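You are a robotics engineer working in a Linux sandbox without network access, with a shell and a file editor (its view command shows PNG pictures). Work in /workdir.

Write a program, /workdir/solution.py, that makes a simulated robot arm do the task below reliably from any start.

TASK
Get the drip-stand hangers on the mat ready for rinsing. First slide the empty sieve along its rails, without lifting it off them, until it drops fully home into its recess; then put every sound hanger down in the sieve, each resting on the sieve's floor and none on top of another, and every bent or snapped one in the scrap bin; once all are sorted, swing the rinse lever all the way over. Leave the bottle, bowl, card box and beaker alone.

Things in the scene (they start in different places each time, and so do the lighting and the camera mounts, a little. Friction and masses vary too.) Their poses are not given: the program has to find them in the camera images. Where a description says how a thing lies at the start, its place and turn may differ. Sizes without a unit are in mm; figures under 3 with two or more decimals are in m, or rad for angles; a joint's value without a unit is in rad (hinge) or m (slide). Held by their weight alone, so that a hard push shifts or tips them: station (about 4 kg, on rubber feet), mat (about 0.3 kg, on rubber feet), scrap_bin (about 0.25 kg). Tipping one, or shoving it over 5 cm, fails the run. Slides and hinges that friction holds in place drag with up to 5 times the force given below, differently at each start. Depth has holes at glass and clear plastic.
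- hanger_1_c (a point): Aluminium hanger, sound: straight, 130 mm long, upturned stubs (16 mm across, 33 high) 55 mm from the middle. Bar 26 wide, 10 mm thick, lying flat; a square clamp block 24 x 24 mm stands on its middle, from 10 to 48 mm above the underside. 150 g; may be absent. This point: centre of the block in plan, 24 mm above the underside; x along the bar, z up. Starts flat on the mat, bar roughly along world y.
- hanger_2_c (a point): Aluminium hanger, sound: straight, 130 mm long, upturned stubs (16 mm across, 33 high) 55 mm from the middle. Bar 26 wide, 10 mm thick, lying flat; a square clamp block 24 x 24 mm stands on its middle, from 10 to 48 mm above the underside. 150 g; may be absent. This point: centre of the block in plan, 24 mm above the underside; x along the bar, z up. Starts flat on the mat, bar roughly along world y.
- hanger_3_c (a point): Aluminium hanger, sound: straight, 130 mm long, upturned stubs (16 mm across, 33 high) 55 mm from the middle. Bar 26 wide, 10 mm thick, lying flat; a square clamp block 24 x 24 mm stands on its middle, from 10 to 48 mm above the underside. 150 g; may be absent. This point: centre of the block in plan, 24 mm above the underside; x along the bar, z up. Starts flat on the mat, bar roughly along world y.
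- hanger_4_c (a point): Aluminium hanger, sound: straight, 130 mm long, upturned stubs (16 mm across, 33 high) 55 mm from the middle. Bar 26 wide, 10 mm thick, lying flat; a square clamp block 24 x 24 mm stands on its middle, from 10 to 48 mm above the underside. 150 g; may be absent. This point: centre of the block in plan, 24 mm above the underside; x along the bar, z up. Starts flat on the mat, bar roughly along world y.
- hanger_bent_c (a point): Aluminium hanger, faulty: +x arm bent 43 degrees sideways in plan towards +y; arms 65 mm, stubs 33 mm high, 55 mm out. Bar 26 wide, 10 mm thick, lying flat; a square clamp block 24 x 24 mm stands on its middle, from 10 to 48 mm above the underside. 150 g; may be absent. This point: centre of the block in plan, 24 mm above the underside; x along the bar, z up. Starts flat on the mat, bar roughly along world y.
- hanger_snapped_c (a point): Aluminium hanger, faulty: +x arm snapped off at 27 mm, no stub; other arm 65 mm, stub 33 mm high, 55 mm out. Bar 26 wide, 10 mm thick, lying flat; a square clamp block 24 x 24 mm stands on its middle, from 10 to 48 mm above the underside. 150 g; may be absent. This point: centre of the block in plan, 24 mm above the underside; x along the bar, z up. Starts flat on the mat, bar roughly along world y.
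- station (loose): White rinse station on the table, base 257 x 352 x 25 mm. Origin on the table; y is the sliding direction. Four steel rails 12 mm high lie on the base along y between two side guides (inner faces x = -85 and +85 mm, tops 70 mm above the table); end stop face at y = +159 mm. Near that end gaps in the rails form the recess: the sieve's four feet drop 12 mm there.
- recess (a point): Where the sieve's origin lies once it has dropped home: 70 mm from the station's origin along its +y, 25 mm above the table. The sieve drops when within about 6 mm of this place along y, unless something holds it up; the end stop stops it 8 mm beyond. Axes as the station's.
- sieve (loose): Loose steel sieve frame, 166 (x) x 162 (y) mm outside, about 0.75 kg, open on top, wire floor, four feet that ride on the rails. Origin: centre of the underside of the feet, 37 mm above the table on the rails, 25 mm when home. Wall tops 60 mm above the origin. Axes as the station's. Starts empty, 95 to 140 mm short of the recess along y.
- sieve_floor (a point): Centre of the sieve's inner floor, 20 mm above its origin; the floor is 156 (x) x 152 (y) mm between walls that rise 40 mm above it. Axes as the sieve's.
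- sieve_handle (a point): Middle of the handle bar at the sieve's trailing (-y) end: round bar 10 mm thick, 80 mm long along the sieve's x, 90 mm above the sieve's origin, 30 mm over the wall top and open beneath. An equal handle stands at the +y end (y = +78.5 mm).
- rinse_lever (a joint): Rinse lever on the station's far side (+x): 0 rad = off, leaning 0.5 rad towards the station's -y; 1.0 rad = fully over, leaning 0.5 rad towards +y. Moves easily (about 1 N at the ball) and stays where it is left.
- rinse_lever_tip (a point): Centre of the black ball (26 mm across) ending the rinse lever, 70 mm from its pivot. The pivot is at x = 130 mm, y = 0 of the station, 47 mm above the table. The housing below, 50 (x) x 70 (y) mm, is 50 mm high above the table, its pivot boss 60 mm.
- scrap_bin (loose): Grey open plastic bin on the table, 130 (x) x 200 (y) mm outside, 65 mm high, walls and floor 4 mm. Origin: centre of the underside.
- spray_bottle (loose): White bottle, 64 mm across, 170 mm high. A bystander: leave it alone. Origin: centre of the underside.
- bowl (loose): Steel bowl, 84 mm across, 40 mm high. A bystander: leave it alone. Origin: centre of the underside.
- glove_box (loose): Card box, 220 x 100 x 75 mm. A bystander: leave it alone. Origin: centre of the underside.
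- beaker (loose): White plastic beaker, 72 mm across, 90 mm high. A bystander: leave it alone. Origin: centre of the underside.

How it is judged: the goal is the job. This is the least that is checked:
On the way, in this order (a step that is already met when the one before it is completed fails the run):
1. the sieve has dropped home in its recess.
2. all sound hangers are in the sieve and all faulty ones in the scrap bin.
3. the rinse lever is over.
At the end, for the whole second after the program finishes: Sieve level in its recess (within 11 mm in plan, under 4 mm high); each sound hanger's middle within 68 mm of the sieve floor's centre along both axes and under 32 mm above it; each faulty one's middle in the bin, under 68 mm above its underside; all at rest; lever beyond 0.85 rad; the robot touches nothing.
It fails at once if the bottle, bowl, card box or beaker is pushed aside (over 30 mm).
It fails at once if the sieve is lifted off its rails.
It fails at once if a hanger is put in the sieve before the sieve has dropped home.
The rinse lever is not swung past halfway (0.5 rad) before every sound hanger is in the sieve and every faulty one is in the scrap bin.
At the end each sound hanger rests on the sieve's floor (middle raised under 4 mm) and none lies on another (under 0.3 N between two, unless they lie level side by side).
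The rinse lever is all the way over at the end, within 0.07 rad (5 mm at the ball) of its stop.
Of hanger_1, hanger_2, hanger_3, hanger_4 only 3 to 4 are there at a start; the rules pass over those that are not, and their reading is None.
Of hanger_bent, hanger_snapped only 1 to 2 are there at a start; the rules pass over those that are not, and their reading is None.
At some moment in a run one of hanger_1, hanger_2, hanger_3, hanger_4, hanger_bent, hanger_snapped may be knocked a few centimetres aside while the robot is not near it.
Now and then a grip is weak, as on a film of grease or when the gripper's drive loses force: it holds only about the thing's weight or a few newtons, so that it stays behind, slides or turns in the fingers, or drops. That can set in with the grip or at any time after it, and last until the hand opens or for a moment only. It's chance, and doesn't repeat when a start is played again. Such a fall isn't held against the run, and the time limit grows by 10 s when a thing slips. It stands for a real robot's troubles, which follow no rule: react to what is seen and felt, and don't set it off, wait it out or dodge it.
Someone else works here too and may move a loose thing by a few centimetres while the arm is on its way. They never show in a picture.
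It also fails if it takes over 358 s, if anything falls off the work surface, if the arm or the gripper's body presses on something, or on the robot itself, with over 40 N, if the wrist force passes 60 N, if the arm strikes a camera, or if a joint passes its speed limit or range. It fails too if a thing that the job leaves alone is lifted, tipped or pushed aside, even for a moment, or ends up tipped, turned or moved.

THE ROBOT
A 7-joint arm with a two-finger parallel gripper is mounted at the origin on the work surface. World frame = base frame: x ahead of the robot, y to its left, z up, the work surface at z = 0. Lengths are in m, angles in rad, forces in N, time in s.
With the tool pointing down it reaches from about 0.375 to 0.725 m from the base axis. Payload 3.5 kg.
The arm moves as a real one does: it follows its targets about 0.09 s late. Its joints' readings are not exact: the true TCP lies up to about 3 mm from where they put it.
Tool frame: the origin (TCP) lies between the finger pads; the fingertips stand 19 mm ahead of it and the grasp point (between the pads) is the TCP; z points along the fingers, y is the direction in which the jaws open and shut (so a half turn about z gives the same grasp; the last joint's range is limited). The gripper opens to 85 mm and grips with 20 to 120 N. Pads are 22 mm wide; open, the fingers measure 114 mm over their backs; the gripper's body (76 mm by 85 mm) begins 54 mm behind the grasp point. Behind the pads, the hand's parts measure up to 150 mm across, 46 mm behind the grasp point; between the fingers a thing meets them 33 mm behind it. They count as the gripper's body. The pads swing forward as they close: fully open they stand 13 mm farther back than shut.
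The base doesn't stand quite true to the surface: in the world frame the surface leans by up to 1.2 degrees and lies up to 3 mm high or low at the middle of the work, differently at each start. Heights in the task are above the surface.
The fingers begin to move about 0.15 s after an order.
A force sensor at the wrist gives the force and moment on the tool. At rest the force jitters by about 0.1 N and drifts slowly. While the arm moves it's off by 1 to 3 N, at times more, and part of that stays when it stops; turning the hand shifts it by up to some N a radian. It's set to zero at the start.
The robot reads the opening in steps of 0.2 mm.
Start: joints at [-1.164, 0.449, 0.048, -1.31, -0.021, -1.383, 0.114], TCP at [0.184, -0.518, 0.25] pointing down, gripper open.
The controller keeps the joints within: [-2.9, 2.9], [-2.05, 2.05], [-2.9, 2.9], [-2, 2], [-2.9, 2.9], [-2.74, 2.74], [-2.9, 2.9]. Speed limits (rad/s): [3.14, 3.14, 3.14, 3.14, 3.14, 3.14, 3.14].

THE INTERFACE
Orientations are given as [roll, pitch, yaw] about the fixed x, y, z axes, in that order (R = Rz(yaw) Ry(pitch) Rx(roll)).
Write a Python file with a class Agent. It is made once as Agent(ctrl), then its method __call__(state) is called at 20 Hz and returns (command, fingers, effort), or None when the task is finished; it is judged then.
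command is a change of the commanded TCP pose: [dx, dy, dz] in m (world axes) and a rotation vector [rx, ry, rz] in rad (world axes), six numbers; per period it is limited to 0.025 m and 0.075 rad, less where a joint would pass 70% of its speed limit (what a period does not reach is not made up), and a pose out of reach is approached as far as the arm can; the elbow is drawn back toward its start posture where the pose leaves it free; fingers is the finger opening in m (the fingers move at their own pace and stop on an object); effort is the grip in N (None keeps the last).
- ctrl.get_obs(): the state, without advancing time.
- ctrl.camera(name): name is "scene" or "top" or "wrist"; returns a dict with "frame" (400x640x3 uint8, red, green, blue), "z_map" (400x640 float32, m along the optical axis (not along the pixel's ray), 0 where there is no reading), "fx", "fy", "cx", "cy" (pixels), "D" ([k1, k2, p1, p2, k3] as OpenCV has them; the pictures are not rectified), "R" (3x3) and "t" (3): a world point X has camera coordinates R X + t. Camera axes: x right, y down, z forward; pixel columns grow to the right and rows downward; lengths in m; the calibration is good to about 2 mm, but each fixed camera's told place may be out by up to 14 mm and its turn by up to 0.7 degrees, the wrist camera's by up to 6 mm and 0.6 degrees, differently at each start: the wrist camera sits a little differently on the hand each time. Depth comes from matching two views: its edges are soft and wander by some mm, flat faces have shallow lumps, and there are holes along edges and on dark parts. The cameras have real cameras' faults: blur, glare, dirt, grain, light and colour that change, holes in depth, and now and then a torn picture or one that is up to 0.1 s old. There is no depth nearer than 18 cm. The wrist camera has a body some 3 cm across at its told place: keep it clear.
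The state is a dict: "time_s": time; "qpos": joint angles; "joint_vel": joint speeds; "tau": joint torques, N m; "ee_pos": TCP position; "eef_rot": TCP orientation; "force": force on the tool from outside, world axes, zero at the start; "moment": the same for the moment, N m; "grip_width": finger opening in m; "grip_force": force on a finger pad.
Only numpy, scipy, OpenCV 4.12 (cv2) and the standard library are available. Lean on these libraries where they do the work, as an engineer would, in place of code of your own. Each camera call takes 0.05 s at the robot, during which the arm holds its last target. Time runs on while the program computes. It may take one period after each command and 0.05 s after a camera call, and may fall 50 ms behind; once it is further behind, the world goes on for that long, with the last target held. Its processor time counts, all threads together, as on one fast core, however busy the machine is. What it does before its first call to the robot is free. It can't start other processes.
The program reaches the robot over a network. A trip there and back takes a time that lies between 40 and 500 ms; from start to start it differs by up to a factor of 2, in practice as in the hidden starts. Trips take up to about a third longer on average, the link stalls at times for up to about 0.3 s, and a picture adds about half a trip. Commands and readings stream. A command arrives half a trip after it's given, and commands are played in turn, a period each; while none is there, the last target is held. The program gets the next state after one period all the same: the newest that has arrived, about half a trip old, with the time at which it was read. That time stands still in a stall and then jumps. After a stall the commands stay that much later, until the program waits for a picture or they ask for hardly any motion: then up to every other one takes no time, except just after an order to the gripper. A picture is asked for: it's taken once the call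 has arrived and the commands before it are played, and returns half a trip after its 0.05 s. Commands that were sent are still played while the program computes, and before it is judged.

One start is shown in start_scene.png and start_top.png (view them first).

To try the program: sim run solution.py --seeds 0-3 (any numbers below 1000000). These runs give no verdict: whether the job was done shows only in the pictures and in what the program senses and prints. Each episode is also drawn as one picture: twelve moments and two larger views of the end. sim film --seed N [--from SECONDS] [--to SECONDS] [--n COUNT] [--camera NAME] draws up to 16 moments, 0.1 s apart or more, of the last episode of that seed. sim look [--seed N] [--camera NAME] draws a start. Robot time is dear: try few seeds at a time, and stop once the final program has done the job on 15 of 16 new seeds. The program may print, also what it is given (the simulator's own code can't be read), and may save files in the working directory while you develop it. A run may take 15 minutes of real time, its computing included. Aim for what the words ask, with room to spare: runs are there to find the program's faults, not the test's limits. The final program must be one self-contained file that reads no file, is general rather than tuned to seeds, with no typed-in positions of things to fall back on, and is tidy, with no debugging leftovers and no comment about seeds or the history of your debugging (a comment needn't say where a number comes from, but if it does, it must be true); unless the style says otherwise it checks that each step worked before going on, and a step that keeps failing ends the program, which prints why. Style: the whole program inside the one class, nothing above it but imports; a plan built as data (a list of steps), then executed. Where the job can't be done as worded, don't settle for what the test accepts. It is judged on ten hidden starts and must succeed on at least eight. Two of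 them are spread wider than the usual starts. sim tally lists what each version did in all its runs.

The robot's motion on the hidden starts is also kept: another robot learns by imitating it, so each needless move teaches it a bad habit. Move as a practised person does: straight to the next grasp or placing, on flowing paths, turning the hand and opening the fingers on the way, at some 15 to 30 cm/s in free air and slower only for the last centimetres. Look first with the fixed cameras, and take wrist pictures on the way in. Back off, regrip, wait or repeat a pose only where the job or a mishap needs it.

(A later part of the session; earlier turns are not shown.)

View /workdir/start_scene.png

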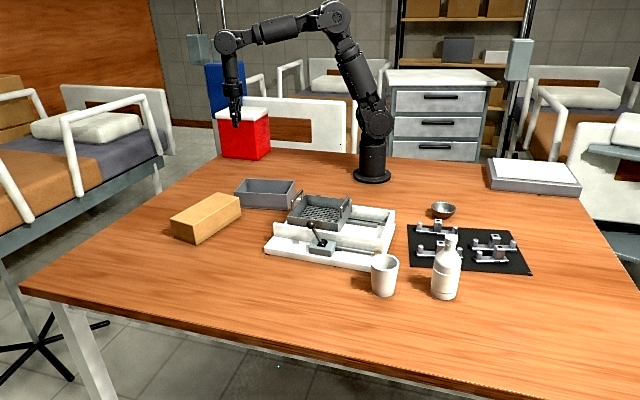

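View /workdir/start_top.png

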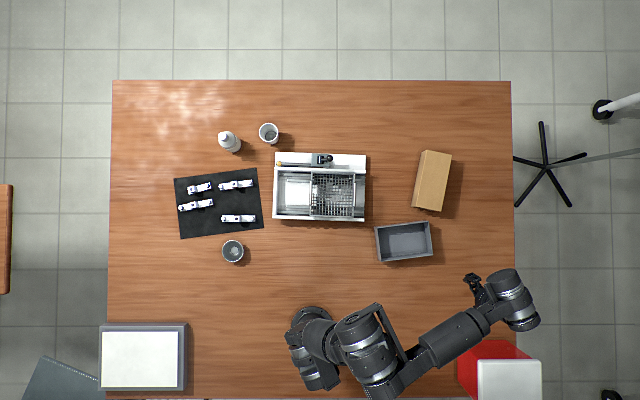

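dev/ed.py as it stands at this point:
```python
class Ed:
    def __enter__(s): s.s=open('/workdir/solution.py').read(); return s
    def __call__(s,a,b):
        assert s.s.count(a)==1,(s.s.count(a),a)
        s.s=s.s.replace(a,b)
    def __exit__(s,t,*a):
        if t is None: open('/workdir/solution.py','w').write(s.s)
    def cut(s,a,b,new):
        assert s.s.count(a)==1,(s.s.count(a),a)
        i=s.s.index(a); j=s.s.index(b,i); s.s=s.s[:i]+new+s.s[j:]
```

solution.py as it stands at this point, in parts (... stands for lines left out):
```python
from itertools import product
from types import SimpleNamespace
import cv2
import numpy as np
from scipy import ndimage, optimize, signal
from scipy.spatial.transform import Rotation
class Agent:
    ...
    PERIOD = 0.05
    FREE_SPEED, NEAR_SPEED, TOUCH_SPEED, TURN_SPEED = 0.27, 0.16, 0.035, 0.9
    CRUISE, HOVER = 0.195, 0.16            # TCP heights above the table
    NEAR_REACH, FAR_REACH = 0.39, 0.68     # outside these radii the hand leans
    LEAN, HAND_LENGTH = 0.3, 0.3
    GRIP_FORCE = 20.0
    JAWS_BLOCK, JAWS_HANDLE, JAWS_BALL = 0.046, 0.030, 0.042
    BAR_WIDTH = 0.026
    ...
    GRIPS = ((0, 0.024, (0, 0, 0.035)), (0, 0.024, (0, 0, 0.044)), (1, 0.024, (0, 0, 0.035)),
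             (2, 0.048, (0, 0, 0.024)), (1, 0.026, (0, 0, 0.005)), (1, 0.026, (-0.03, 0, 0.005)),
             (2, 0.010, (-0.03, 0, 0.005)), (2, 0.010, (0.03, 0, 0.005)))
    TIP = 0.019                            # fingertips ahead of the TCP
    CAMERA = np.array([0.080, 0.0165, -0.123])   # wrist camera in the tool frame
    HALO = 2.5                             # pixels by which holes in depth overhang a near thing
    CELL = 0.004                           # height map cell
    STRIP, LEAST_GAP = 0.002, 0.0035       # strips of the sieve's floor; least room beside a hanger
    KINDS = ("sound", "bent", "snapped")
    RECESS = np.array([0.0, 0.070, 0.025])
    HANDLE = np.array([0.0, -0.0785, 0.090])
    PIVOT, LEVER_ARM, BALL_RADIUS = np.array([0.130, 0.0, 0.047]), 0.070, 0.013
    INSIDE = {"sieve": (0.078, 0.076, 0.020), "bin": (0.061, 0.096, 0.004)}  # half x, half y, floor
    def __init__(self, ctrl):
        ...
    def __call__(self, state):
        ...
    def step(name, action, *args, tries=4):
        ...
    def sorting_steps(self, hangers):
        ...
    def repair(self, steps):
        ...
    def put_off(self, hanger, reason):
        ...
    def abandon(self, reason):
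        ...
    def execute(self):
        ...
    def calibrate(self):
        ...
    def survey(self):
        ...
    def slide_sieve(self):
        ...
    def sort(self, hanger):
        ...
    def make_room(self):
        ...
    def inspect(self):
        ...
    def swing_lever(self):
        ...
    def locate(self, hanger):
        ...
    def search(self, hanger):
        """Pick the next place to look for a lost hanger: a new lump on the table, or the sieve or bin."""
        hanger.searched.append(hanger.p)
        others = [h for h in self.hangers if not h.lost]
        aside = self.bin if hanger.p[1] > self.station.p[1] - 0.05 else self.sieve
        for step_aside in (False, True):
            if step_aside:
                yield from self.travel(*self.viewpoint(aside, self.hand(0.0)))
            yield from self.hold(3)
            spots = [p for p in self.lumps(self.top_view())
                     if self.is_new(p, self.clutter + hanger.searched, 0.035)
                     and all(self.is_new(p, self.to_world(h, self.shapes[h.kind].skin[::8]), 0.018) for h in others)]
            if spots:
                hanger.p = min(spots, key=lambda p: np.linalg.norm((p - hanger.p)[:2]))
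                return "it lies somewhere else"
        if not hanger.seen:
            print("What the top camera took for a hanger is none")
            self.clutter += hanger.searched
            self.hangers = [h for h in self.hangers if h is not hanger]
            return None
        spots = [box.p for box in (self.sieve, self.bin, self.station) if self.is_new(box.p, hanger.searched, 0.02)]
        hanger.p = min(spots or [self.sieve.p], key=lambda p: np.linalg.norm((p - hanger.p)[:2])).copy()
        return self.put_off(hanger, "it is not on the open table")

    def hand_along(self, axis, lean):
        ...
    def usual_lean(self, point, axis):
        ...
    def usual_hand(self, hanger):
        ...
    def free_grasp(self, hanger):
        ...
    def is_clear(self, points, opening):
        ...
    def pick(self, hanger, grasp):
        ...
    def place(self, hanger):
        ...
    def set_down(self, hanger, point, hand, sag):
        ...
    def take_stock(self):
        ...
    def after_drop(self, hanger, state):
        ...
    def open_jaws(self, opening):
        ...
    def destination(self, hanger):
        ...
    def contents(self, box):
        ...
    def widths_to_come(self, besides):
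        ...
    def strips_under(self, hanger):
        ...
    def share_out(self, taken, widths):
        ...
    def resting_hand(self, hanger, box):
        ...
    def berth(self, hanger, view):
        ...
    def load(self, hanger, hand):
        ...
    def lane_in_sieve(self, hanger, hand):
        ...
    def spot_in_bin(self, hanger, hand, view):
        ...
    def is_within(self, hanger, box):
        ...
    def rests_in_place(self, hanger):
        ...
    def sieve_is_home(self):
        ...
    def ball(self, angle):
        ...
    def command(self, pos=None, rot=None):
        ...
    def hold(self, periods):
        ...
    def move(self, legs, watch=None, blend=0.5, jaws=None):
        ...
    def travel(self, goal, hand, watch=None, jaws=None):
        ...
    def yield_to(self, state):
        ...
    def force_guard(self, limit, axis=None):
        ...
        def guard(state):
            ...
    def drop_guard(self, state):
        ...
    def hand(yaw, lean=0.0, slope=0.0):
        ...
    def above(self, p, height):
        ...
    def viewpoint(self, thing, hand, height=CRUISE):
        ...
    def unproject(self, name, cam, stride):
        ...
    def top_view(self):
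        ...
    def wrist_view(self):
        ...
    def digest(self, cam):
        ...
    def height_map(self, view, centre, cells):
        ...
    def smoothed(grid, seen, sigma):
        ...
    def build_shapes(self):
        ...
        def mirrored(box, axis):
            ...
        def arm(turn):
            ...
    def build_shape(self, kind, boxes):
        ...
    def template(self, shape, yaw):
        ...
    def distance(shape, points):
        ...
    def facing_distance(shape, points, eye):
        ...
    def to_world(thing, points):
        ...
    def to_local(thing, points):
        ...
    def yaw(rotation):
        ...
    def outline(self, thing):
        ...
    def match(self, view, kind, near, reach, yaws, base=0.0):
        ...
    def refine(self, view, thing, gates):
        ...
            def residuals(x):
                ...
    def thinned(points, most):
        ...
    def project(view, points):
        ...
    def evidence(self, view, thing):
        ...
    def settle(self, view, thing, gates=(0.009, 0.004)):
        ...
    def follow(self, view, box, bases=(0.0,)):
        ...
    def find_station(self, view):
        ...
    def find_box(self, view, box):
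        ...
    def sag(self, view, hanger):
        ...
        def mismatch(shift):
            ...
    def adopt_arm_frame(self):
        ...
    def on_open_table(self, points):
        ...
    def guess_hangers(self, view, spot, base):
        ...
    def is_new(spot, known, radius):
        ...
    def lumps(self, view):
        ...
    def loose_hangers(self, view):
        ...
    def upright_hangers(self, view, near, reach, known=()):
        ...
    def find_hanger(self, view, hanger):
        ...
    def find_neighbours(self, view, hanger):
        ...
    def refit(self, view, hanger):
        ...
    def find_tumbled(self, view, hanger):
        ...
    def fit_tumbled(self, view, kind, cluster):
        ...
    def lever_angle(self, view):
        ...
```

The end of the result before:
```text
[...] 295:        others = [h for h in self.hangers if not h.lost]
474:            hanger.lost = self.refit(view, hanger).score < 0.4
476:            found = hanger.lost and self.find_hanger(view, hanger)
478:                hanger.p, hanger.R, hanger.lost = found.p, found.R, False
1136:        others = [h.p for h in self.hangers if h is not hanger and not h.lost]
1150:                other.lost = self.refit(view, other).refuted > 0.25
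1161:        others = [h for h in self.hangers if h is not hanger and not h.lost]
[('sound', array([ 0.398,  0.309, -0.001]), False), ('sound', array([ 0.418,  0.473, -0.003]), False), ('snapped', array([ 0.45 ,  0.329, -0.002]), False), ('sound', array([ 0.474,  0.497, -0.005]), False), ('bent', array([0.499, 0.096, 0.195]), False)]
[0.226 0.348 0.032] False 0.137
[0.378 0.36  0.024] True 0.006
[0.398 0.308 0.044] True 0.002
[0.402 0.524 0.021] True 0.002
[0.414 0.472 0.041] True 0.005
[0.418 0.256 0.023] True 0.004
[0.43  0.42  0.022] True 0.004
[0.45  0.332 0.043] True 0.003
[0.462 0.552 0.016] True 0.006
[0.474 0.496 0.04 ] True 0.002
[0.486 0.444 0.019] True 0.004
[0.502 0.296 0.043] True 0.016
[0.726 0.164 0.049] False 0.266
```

```bash
cd /workdir/dev && python3 - <<'E'
from ed import Ed
with Ed() as rep:
    rep("""skin[::8]), 0.018) for h in others)]
            if spots:
""","""skin[::8]), 0.012) for h in others)]
            spots = [p for p in spots if self.is_new(p, [h.p for h in others], 0.07)] or spots
            if spots:
""")
E
python3 mk.py drop.txt; cd ..; sim run dev/logged.py --seeds 25,27,28
```

```text
seed 25: ran (100.18 s, 3.2 s of it while the program computed)
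  peaks (forces smoothed over 0.04 s; joint_speed as a share of its limit): {'wrist_N': 11.79, 'joint_speed': 0.39}
  printed:
    tag 21702562_57
    DROP at [0.503 0.143 0.193] 16.7
    17.5 s, sort a hanger: it slipped from the fingers
    DROP at [0.454 0.279 0.193] 49.8
    50.8 s, sort a hanger: it slipped from the fingers
    DROP at [0.427 0.403 0.182] 69.1
    70.0 s, sort a hanger: it slipped from the fingers
    lever 0.9909001096637475
    Sieve home, hangers sorted, lever over.
    ['so', 'so', 'sn', 'so', 'be']
seed 27: ran (186.89 s, 5.28 s of it while the program computed)
  peaks (forces smoothed over 0.04 s; joint_speed as a share of its limit): {'wrist_N': 9.53, 'joint_speed': 0.31}; upsets: ['scrap_bin was moved 32 mm at 2.6 s']
  printed:
    tag 21702956_39
    DROP at [0.482 0.203 0.187] 15.9
    16.8 s, sort a hanger: it slipped from the fingers
    SAG 0.007 37.875
    DROP at [0.517 0.185 0.194] 47.5
    48.3 s, sort a hanger: it slipped from the fingers
    DROP at [ 0.504 -0.     0.194] 63.7
    65.0 s, sort a hanger: it slipped from the fingers
    SAG 0.0064 82.9917
    No room in the sieve: putting the hanger back to make some
    No room in the sieve: putting the hanger back to make some
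    No room in the sieve: putting the hanger back to make some
    No room in the sieve: putting the hanger back to make some
    No room in the sieve: putting the hanger back to make some
    Giving up: could not sort a hanger: hangers keep turning up out of place
    ['so', 'so', 'be', 'so', 'so']
seed 28: ran (137.92 s, 4.33 s of it while the program computed)
  peaks (forces smoothed over 0.04 s; joint_speed as a share of its limit): {'wrist_N': 15.75, 'joint_speed': 0.34}; upsets: ['hanger_4 knocked at 26.9 s']
  printed:
    tag 21702626_77
    DROP at [ 0.429 -0.053  0.194] 16.4
    17.2 s, sort a hanger: it slipped from the fingers
    SAG 0.0056 35.9583
    DROP at [0.579 0.103 0.196] 46.8
    47.7 s, sort a hanger: it slipped from the fingers
    DROP at [0.476 0.371 0.191] 63.7
    64.5 s, sort a hanger: it slipped from the fingers
    No room in the sieve: putting the hanger back to make some
    No room in the sieve: putting the hanger back to make some
    No room in the sieve: putting the hanger back to make some
    No room in the sieve: putting the hanger back to make some
    No room in the sieve: putting the hanger back to make some
    Giving up: could not sort a hanger: hangers keep turning up out of place
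    ['so', 'be', 'so', 'so', 'so', 'sn']
seed 25 drawn, picture: /workdir/pics/film_50_25.png
seed 27 drawn, picture: /workdir/pics/film_50_27.png
seed 28 drawn, picture: /workdir/pics/film_50_28.png
3 run
```

View /workdir/pics/film_50_27.png

View /workdir/pics/film_50_28.png

```bash
cd /workdir/dev && for t in 21702956_39 21702626_77; do grep -v "fit.* \(station\|sieve\|bin\) \|station True" runs/$t.txt | awk '$1>44 && $1<128' | cut -c1-175; echo; done
```

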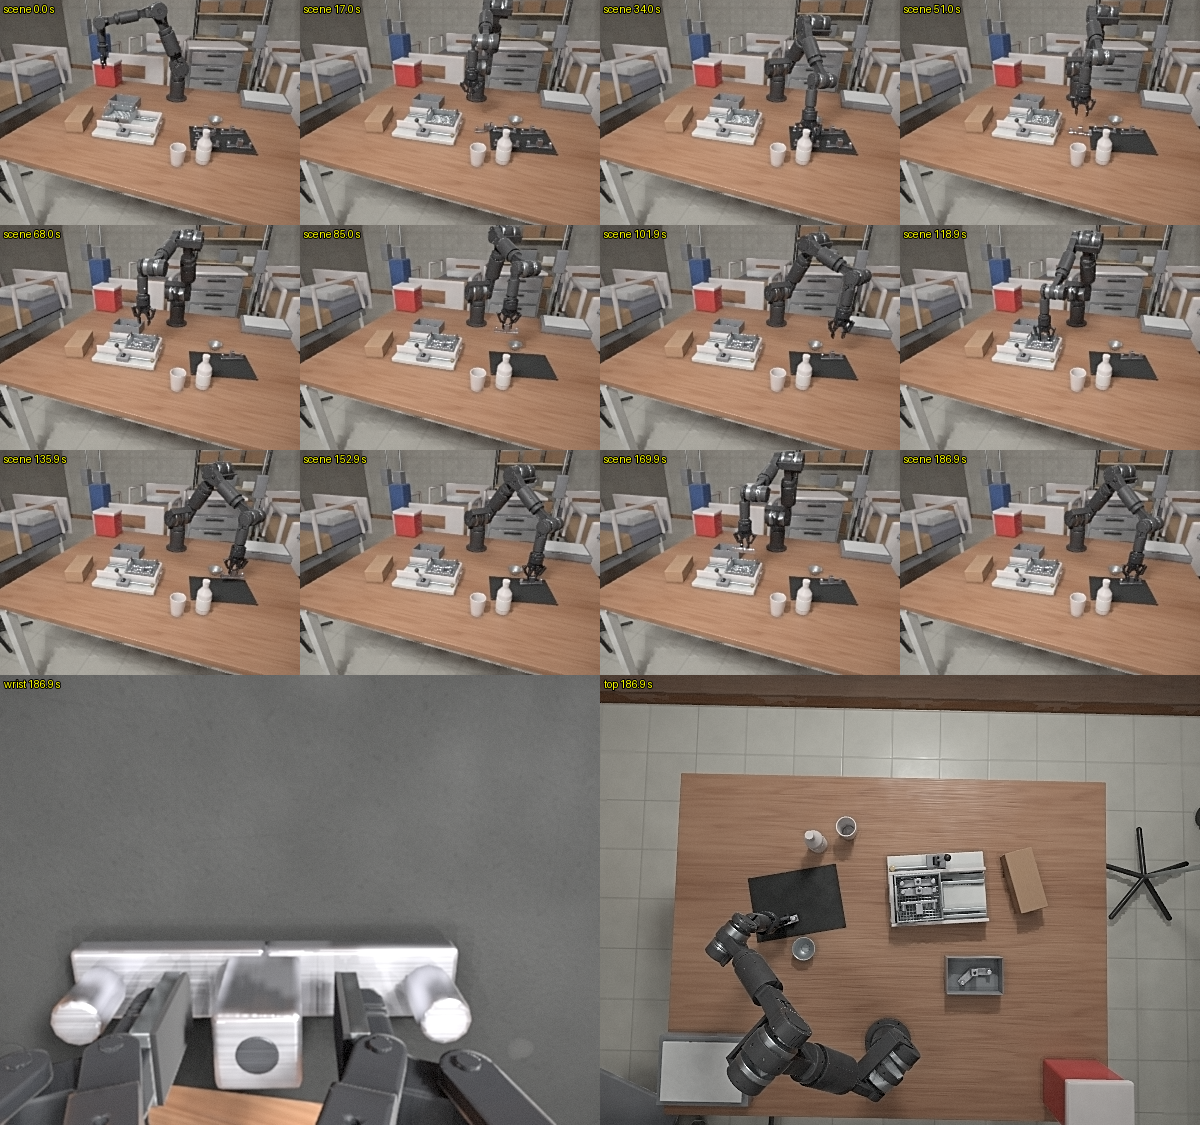

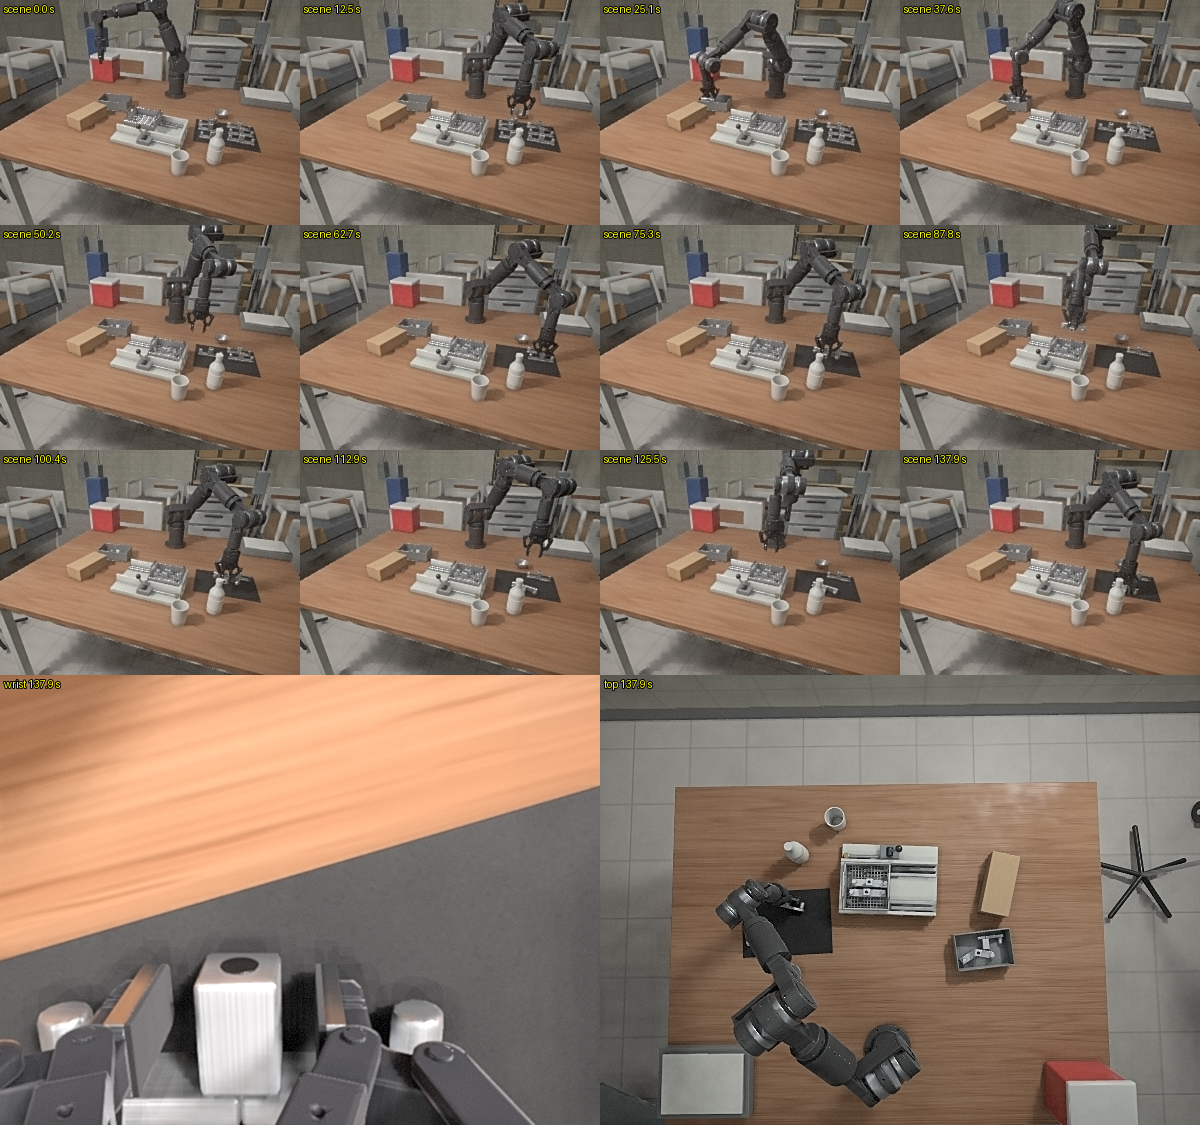

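```text
45.8 berth [19.4  0.8 55. ] [180. -16.   5.] 0.0105 ............................................................#############.....
49.8   fit 11 sound [448.3 260.6   6. ] [ -0.8  -0.7 101.1] 0.69 0.04 [-45.9 362.  -23. ]
49.8   fit 11 sound [573.  -92.   45.6] [-0.8 -0.7 95.4] 0.34 0.02 [50.2  0.9 19.5]
49.8   fit 11 sound [507.1  89.5 194.7] [ -1.5  -0.6 100.6] 0.0 0.67 [  1.4 188.9 167. ]
49.8   fit 11 sound [512.8 129.9   3.9] [-0.5 -2.2 92.7] 0.89 0.02 [  7.7 226.5 -24.3]
49.8   fit 11 snapped [513.3 125.4   3.8] [  1.1   2.1 -86.9] 0.77 0.09 [  7.9 222.1 -24.3]
49.8 grasp (array([0.5126, 0.1285, 0.0389]), array([180.,   0.,   3.]), (0.024, 0.046))
52.3 berth [19.4  0.8 55. ] [180.   0.   5.] 0.0105 ............................................................#############.....
54.9 berth [18.   0.7 55. ] [180.   0.   5.] 0.01 ...........................................................#############......
54.9 sag 0.0017000000000000001
59.8   fit 13 sound [446.1 261.7   6.1] [ -1.2  -0.7 100.9] 0.94 0.01 [-49.5 363.  -21. ]
59.8   fit 13 snapped [446.8 258.3   6.2] [  1.2   0.5 -79. ] 0.87 0.05 [-49.  359.6 -20.9]
59.8 grasp (array([0.4454, 0.2612, 0.0411]), array([180.,   0.,  11.]), (0.024, 0.046))
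62.0 berth [-18.    0.7  55. ] [180.   1.   5.] 0.0099 .........................................#############.....#############......
66.2   fit 15 sound [544.7 -97.4  44.8] [-1.1 -0.7 94.3] 0.94 0.01 [21.6 -2.1 20.3]
66.2   fit 15 sound [574.6 -92.9  45.3] [-0.9 -0.6 95. ] 0.94 0.02 [51.8 -0.1 20.2]
66.2   fit 15 sound [524.2 -86.2 193.9] [ -1.2  -0.7 100.9] 0.0 0.68 [  4.6  12.3 169.5]
66.2   fit 15 sound [ 495.5 -105.2   57.1] [-92.2  -0.8  79.7] 0.94 0.05 [-27.9  -5.7  33.5]
66.2   fit 15 sound [ 495.4 -105.2   57.1] [  92.3    0.8 -100.3] 0.94 0.05 [-27.9  -5.7  33.5]
66.2   fit 15 sound [ 495.5 -105.3   57.2] [-92.6  -0.8  79.7] 0.93 0.06 [-27.9  -5.7  33.6]
66.2   fit 15 sound [ 495.5 -105.3   57.2] [  92.3    0.7 -100.3] 0.94 0.05 [-27.9  -5.8  33.5]
66.2   fit 15 sound [ 495.5 -105.1   57.1] [  92.2    0.7 -100.4] 0.94 0.05 [-27.8  -5.6  33.4]
66.2   fit 15 sound [ 495.4 -105.5   57.1] [-92.   -0.8  79.7] 0.93 0.06 [-27.9  -6.   33.4]
66.2   fit 15 sound [ 495.  -107.6   57.2] [-92.2  -0.9  79.7] 0.87 0.1 [-28.5  -8.1  33.5]
66.2   fit 15 sound [ 495.6 -104.8   57.1] [-92.2  -0.8  79.7] 0.95 0.04 [-27.7  -5.3  33.4]
66.2 grasp (array([ 0.4664, -0.0995,  0.0729]), array([180.,  17., -10.]), (0.024, 0.046))
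69.6 berth [-41.3   0.7  50. ] [-180.   19.    5.] 0.0168 .........................................################..#############......
71.6 berth [-41.2   0.7  50. ] [-180.   19.    5.] 0.0168 .........................................################..##############.....
71.6 sag 0.0
77.4   fit 17 sound [417.4 409.2   7.5] [ -0.8  -0.6 108.7] 0.94 0.01 [-61.3 513.3 -19.7]
77.4   fit 17 snapped [418.7 406.5   7.5] [  1.4   0.3 -71. ] 0.88 0.04 [-60.2 510.5 -19.7]
77.4 grasp (array([0.417 , 0.4087, 0.0425]), array([180.,   0.,  19.]), (0.024, 0.046))
79.5 berth [-60.2   0.6  55. ] [180.   1.   5.] -0.0041 .........########################........################..##############.....
83.0 berth [-60.1   0.6  55. ] [180.   1.   5.] -0.0031 ..........########################........###############..##############.....
83.0 sag 0.0064
90.9   fit 19 sound [510.5 -98.4  57.3] [-92.7  -0.5  95.3] 0.98 0.01 [-12.5  -0.2  33.3]
90.9   fit 19 sound [544.5 -96.7  44.7] [-0.8 -0.7 94.3] 0.94 0.01 [21.3 -1.5 20.1]
90.9   fit 19 sound [574.6 -92.7  45.2] [-1.1 -0.7 94.7] 0.94 0.04 [51.7 -0.  20.1]
92.2   fit 20 sound [544.7 -97.4  44.9] [-0.9 -0.5 94.3] 0.94 0.01 [21.6 -1.7 20.2]
92.2   fit 20 sound [573.6 -93.3  45.4] [-1.6 -0.6 95.4] 0.77 0.17 [50.8 -0.1 20.2]
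92.2   fit 20 sound [510.6 -99.4  57.4] [-92.3  -0.5  95.3] 0.96 0.02 [-12.3  -0.8  33.2]
92.2 grasp (array([ 0.4758, -0.1026,  0.068 ]), array([180.,   0.,   5.]), (0.024, 0.046))
94.5 berth [-54.9   0.4  45. ] [180.   2.   5.] 0.0088 .................................#........###############..#############......
96.3 berth [-45.8   0.5  45. ] [180.   2.   5.] 0.0178 ..........................................###############..#############......
96.3 sag 0.0017000000000000001
101.9   fit 22 sound [418.3 408.1   7.5] [ -0.8  -0.4 108.6] 0.94 0.01 [-61.2 512.3 -21.1]
101.9 grasp (array([0.4179, 0.4077, 0.0425]), array([180.,   0.,  19.]), (0.024, 0.046))
103.9 berth [-60.2   0.7  55. ] [180.   1.   5.] -0.0041 .........########################.........###############..#############......
107.5 berth [-60.1   0.6  55. ] [180.   1.   5.] -0.0041 .........#########################........##############..##############......
107.5 sag 0.0029000000000000002
115.5   fit 24 sound [511.7 -99.   57.3] [-92.6  -0.6  95.6] 0.97 0.02 [-11.4  -0.9  33.3]
115.5   fit 24 sound [544.7 -96.8  44.7] [-0.9 -0.6 94.1] 0.94 0.0 [21.5 -1.6 20.1]
115.5   fit 24 sound [573.9 -92.8  45.2] [-1.1 -0.7 95.1] 0.88 0.1 [51.  -0.  20.1]
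116.8   fit 25 sound [544.7 -97.8  44.9] [-1.1 -0.7 94.2] 0.91 0.01 [21.5 -2.1 20.2]
116.8   fit 25 sound [573.5 -92.9  45.4] [-1.3 -0.6 95.4] 0.75 0.17 [50.6  0.3 20.2]
116.8   fit 25 sound [511.6 -97.2  57.5] [-92.6  -0.6  95.6] 0.96 0.04 [-11.2   1.5  33.3]
116.8 grasp (array([ 0.4768, -0.1005,  0.0679]), array([180.,   0.,   6.]), (0.024, 0.046))
119.1 berth [-45.8   0.5  45. ] [-180.    3.    5.] 0.0178 ..........................................###############.##############......
120.8 berth [-45.7   0.5  45. ] [180.   3.   5.] 0.0178 ..........................................###############.##############......
120.8 sag 0.001
126.7   fit 27 sound [418.7 405.5   7.5] [ -0.8  -0.4 108.9] 0.92 0.01 [-60.5 509.7 -20.4]
126.7 grasp (array([0.4184, 0.4052, 0.0424]), array([180.,   0.,  19.]), (0.024, 0.046))

44.8 berth [55.6  0.4 55. ] [-180.    0.   -3.] 0.0104 ..............................................................................
48.8   fit 11 sound [587.3  76.5 196.5] [  0.4   0.2 -87.5] 0.0 0.72 [  7.8   9.9 171.4]
48.8   fit 11 sound [594.6  58.3  45.5] [-0.9 -0.4 85.7] 0.91 0.02 [13.6 -8.8 20.4]
48.8   fit 11 bent [598.2  56.6  45.6] [-1.1 -1.2 46.9] 0.54 0.38 [ 17.3 -10.4  20.5]
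48.8   fit 11 snapped [596.   59.3  45.5] [  1.1  -0.1 -68.7] 0.52 0.44 [15.  -7.7 20.4]
51.1   fit 12 sound [453.8 290.9   2.8] [-1.  -0.2 90.5] 0.9 0.02 [-138.4  216.8  -21.3]
51.1   fit 12 snapped [453.8 287.5   2.8] [  1.1   0.2 -89.3] 0.87 0.04 [-138.1  213.5  -21.3]
51.1 grasp (array([0.4531, 0.2908, 0.0378]), array([180.,   0.,   1.]), (0.024, 0.046))
53.1 berth [-22.    0.4  55. ] [180.   1.  -3.] 0.008 ......................................###############.........................
55.6 berth [-22.    0.3  55. ] [180.   1.  -2.] 0.008 ......................................################........................
55.6 sag 0.0017000000000000001
60.6   fit 14 sound [445.5 451.5   2.7] [-0.5 -0.2 93.7] 0.92 0.01 [-152.4  378.   -21.8]
60.6   fit 14 snapped [445.5 454.3   2.7] [-0.4 -0.1 93.2] 0.88 0.05 [-152.6  380.8  -21.8]
60.6 grasp (array([0.4452, 0.4514, 0.0377]), array([180.,   0.,   4.]), (0.024, 0.046))
62.7 berth [55.   0.3 55. ] [180.   1.  -2.] 0.0109 .....................#############....################........................
65.8   fit 15 sound [382.9 446.9   1.9] [-1.9 -0.4 84.5] 0.47 0.01 [-214.7  370.7  -21.6]
65.8   fit 15 sound [556.4  68.2  44.5] [-0.4 -1.  89.3] 0.13 0.01 [-24.9  -0.2  19.9]
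65.8   fit 15 sound [510.6 280.2 197.2] [-0.5 -0.2 93.7] 0.0 0.73 [-77.3 210.5 172.3]
65.8   fit 15 sound [510.8 365.6  16.9] [91.  -0.6 75.1] 0.95 0.04 [-83.3 294.9  -8.3]
65.8   fit 15 sound [510.8 365.6  16.9] [ -91.     0.6 -104.9] 0.95 0.04 [-83.3 294.9  -8.3]
65.8   fit 15 sound [510.8 365.6  16.9] [ -90.9    0.6 -104.9] 0.96 0.04 [-83.3 295.   -8.3]
65.8   fit 15 sound [510.8 365.6  16.9] [90.9 -0.6 75.1] 0.96 0.04 [-83.3 295.   -8.3]
65.8   fit 15 sound [510.8 365.6  16.9] [ -91.     0.6 -104.9] 0.95 0.04 [-83.3 294.9  -8.3]
65.8   fit 15 sound [510.8 365.6  16.9] [90.9 -0.6 75.1] 0.95 0.04 [-83.3 294.9  -8.3]
65.8   fit 15 sound [510.8 365.6  16.9] [ -91.     0.6 -104.8] 0.95 0.04 [-83.3 294.9  -8.3]
65.8   fit 15 sound [510.8 365.7  16.8] [ -90.8    0.6 -104.9] 0.95 0.04 [-83.4 295.   -8.4]
67.5   fit 16 sound [381.5 448.7   2.1] [-1.  -0.5 82.9] 0.48 0.03 [-216.3  372.4  -21.4]
67.5   fit 16 sound [509.5 366.   16.4] [ -91.     0.3 -105.2] 0.99 0.0 [-84.7 295.2  -8.8]
67.5 grasp (array([0.5433, 0.3568, 0.0278]), array([180.,   0., -15.]), (0.024, 0.046))
69.9 berth [61.7  0.2 45. ] [180.  -1.  -2.] -0.0002 .....................#############....################........................
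72.5 berth [61.7  0.3 45. ] [180.  -1.  -3.] -0.0002 .....................##############...################........................
72.5 sag 0.0
78.9   fit 18 sound [559.3  67.6  45.1] [-0.7 -0.3 87.4] 0.91 0.03 [-22.2  -0.9  20.3]
78.9   fit 18 sound [594.9  56.1  45.5] [-0.9 -0.3 85.8] 0.89 0.03 [ 13.9 -10.7  20.3]
80.1   fit 19 sound [594.4  57.3  45.8] [-1.  -0.4 85.5] 0.94 0.01 [13.3 -9.5 20.3]
80.1   fit 19 sound [559.6  67.6  45.3] [-1.  -0.4 87.6] 0.94 0.01 [-22.   -0.6  20.3]
82.4   fit 20 sound [381.1 448.    2.1] [-0.2 -0.3 83.3] 0.49 0.03 [-217.1  371.6  -21.8]
82.4   fit 20 sound [510.3 365.9  16.6] [ -91.     0.2 -105.3] 0.96 0.03 [-84.3 295.1  -9.1]
82.4 grasp (array([0.5389, 0.3581, 0.0332]), array([180., -17., -15.]), (0.024, 0.046))
84.7 berth [56.5  0.3 50.1] [-180.  -18.   -2.] 0.0008 .....................##############...###############.........................
87.3 berth [56.4  0.4 50.1] [180. -18.  -3.] 0.0008 .....................##############....##############.........................
87.3 sag 0.0
93.8   fit 22 sound [559.4  67.4  45.1] [-1.2 -0.3 87.5] 0.89 0.04 [-22.1  -1.1  20.2]
93.8   fit 22 sound [595.   57.7  45.5] [-1.2 -0.4 85.7] 0.93 0.01 [13.9 -9.2 20.1]
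95.0   fit 23 sound [594.6  58.   45.8] [-0.6 -0.3 85.9] 0.93 0.01 [13.4 -8.8 20.3]
95.0   fit 23 sound [559.8  68.1  45.3] [-1.1 -0.4 87.7] 0.94 0.01 [-21.9  -0.2  20.4]
97.2   fit 24 sound [381.1 448.4   2.1] [-0.5 -0.5 83.6] 0.49 0.02 [-217.4  371.8  -21.7]
97.2   fit 24 sound [510.1 366.6  16.5] [ -91.     0.3 -105.4] 0.99 0.0 [-84.8 295.7  -9. ]
97.2 grasp (array([0.5439, 0.3573, 0.0279]), array([180.,   0., -15.]), (0.024, 0.046))
99.5 berth [61.7  0.3 45. ] [180.  -1.  -2.] 0.0008 .....................##############....##############.........................
102.1 berth [61.7  0.3 45. ] [180.  -1.  -3.] -0.0002 .....................##############....###############........................
102.1 sag 0.0
108.7   fit 26 sound [559.5  67.4  45.1] [-0.9 -0.2 87.2] 0.91 0.04 [-21.8  -1.1  20.3]
108.7   fit 26 sound [594.9  57.2  45.5] [-1.1 -0.2 85.7] 0.94 0.01 [13.9 -9.7 20.2]
109.9   fit 27 sound [594.7  57.   45.7] [-1.3 -0.3 85.5] 0.94 0.02 [13.4 -9.8 20.2]
109.9   fit 27 sound [559.5  68.3  45.4] [-0.9 -0.4 87.3] 0.93 0.01 [-22.2  -0.   20.4]
112.2   fit 28 sound [381.2 447.8   2. ] [-0.6 -0.3 83.6] 0.51 0.03 [-217.3  371.2  -22. ]
112.2   fit 28 sound [510.1 365.5  16.5] [ -91.     0.3 -105. ] 0.91 0.07 [-84.8 294.7  -9.2]
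112.2   fit 28 sound [510.1 365.6  16.5] [ -91.1    0.3 -105. ] 0.92 0.07 [-84.8 294.8  -9.2]
112.2   fit 28 sound [510.9 368.8  16.5] [91.1 -0.3 75. ] 0.97 0.02 [-84.1 297.9  -9.3]
112.2   fit 28 sound [510.1 365.6  16.5] [91.  -0.3 75. ] 0.91 0.07 [-84.8 294.7  -9.2]
112.2   fit 28 sound [510.1 365.6  16.5] [ -91.     0.3 -105. ] 0.91 0.07 [-84.8 294.7  -9.2]
112.2   fit 28 sound [516.1 364.   28.7] [121.5   1.6  75.3] 0.27 0.59 [-78.5 293.4   2.9]
112.2   fit 28 sound [510.1 365.5  16.5] [ -91.1    0.3 -105. ] 0.9 0.08 [-84.8 294.6  -9.2]
112.2   fit 28 sound [510.1 365.4  16.5] [91.  -0.3 75. ] 0.91 0.08 [-84.8 294.5  -9.2]
112.2   fit 28 sound [510.9 368.8  16.5] [91.1 -0.3 75.1] 0.97 0.02 [-84.2 298.   -9.2]
112.2 grasp (array([0.5396, 0.3611, 0.033 ]), array([180., -17., -15.]), (0.024, 0.046))
114.9 berth [56.4  0.4 50.1] [-180.  -18.   -2.] 0.0008 .....................##############....##############.........................
117.6 berth [56.4  0.4 50.1] [-180.  -18.   -3.] 0.0008 .....................##############....##############.........................
117.6 sag 0.0
124.1   fit 30 sound [559.6  67.9  45.1] [-1.1 -0.4 87.3] 0.9 0.03 [-21.9  -0.6  20.3]
124.1   fit 30 sound [594.6  57.2  45.6] [-0.9 -0.4 85.7] 0.93 0.02 [13.6 -9.8 20.3]
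125.3   fit 31 sound [594.4  57.6  45.8] [-0.6 -0.5 85.8] 0.94 0.01 [13.3 -9.2 20.4]
125.3   fit 31 sound [559.8  67.1  45.3] [-0.9 -0.4 87.7] 0.92 0.01 [-21.8  -1.2  20.4]
127.5   fit 32 sound [381.2 446.4   2. ] [-1.2 -0.5 83.8] 0.55 0.03 [-217.4  369.7  -22.3]
127.5   fit 32 sound [510.1 369.7  16.5] [91.2 -0.3 75.1] 0.99 0.0 [-85.1 298.8  -9.3]
127.5 grasp (array([0.5439, 0.3607, 0.0278]), array([180.,   0., -15.]), (0.024, 0.046))
```

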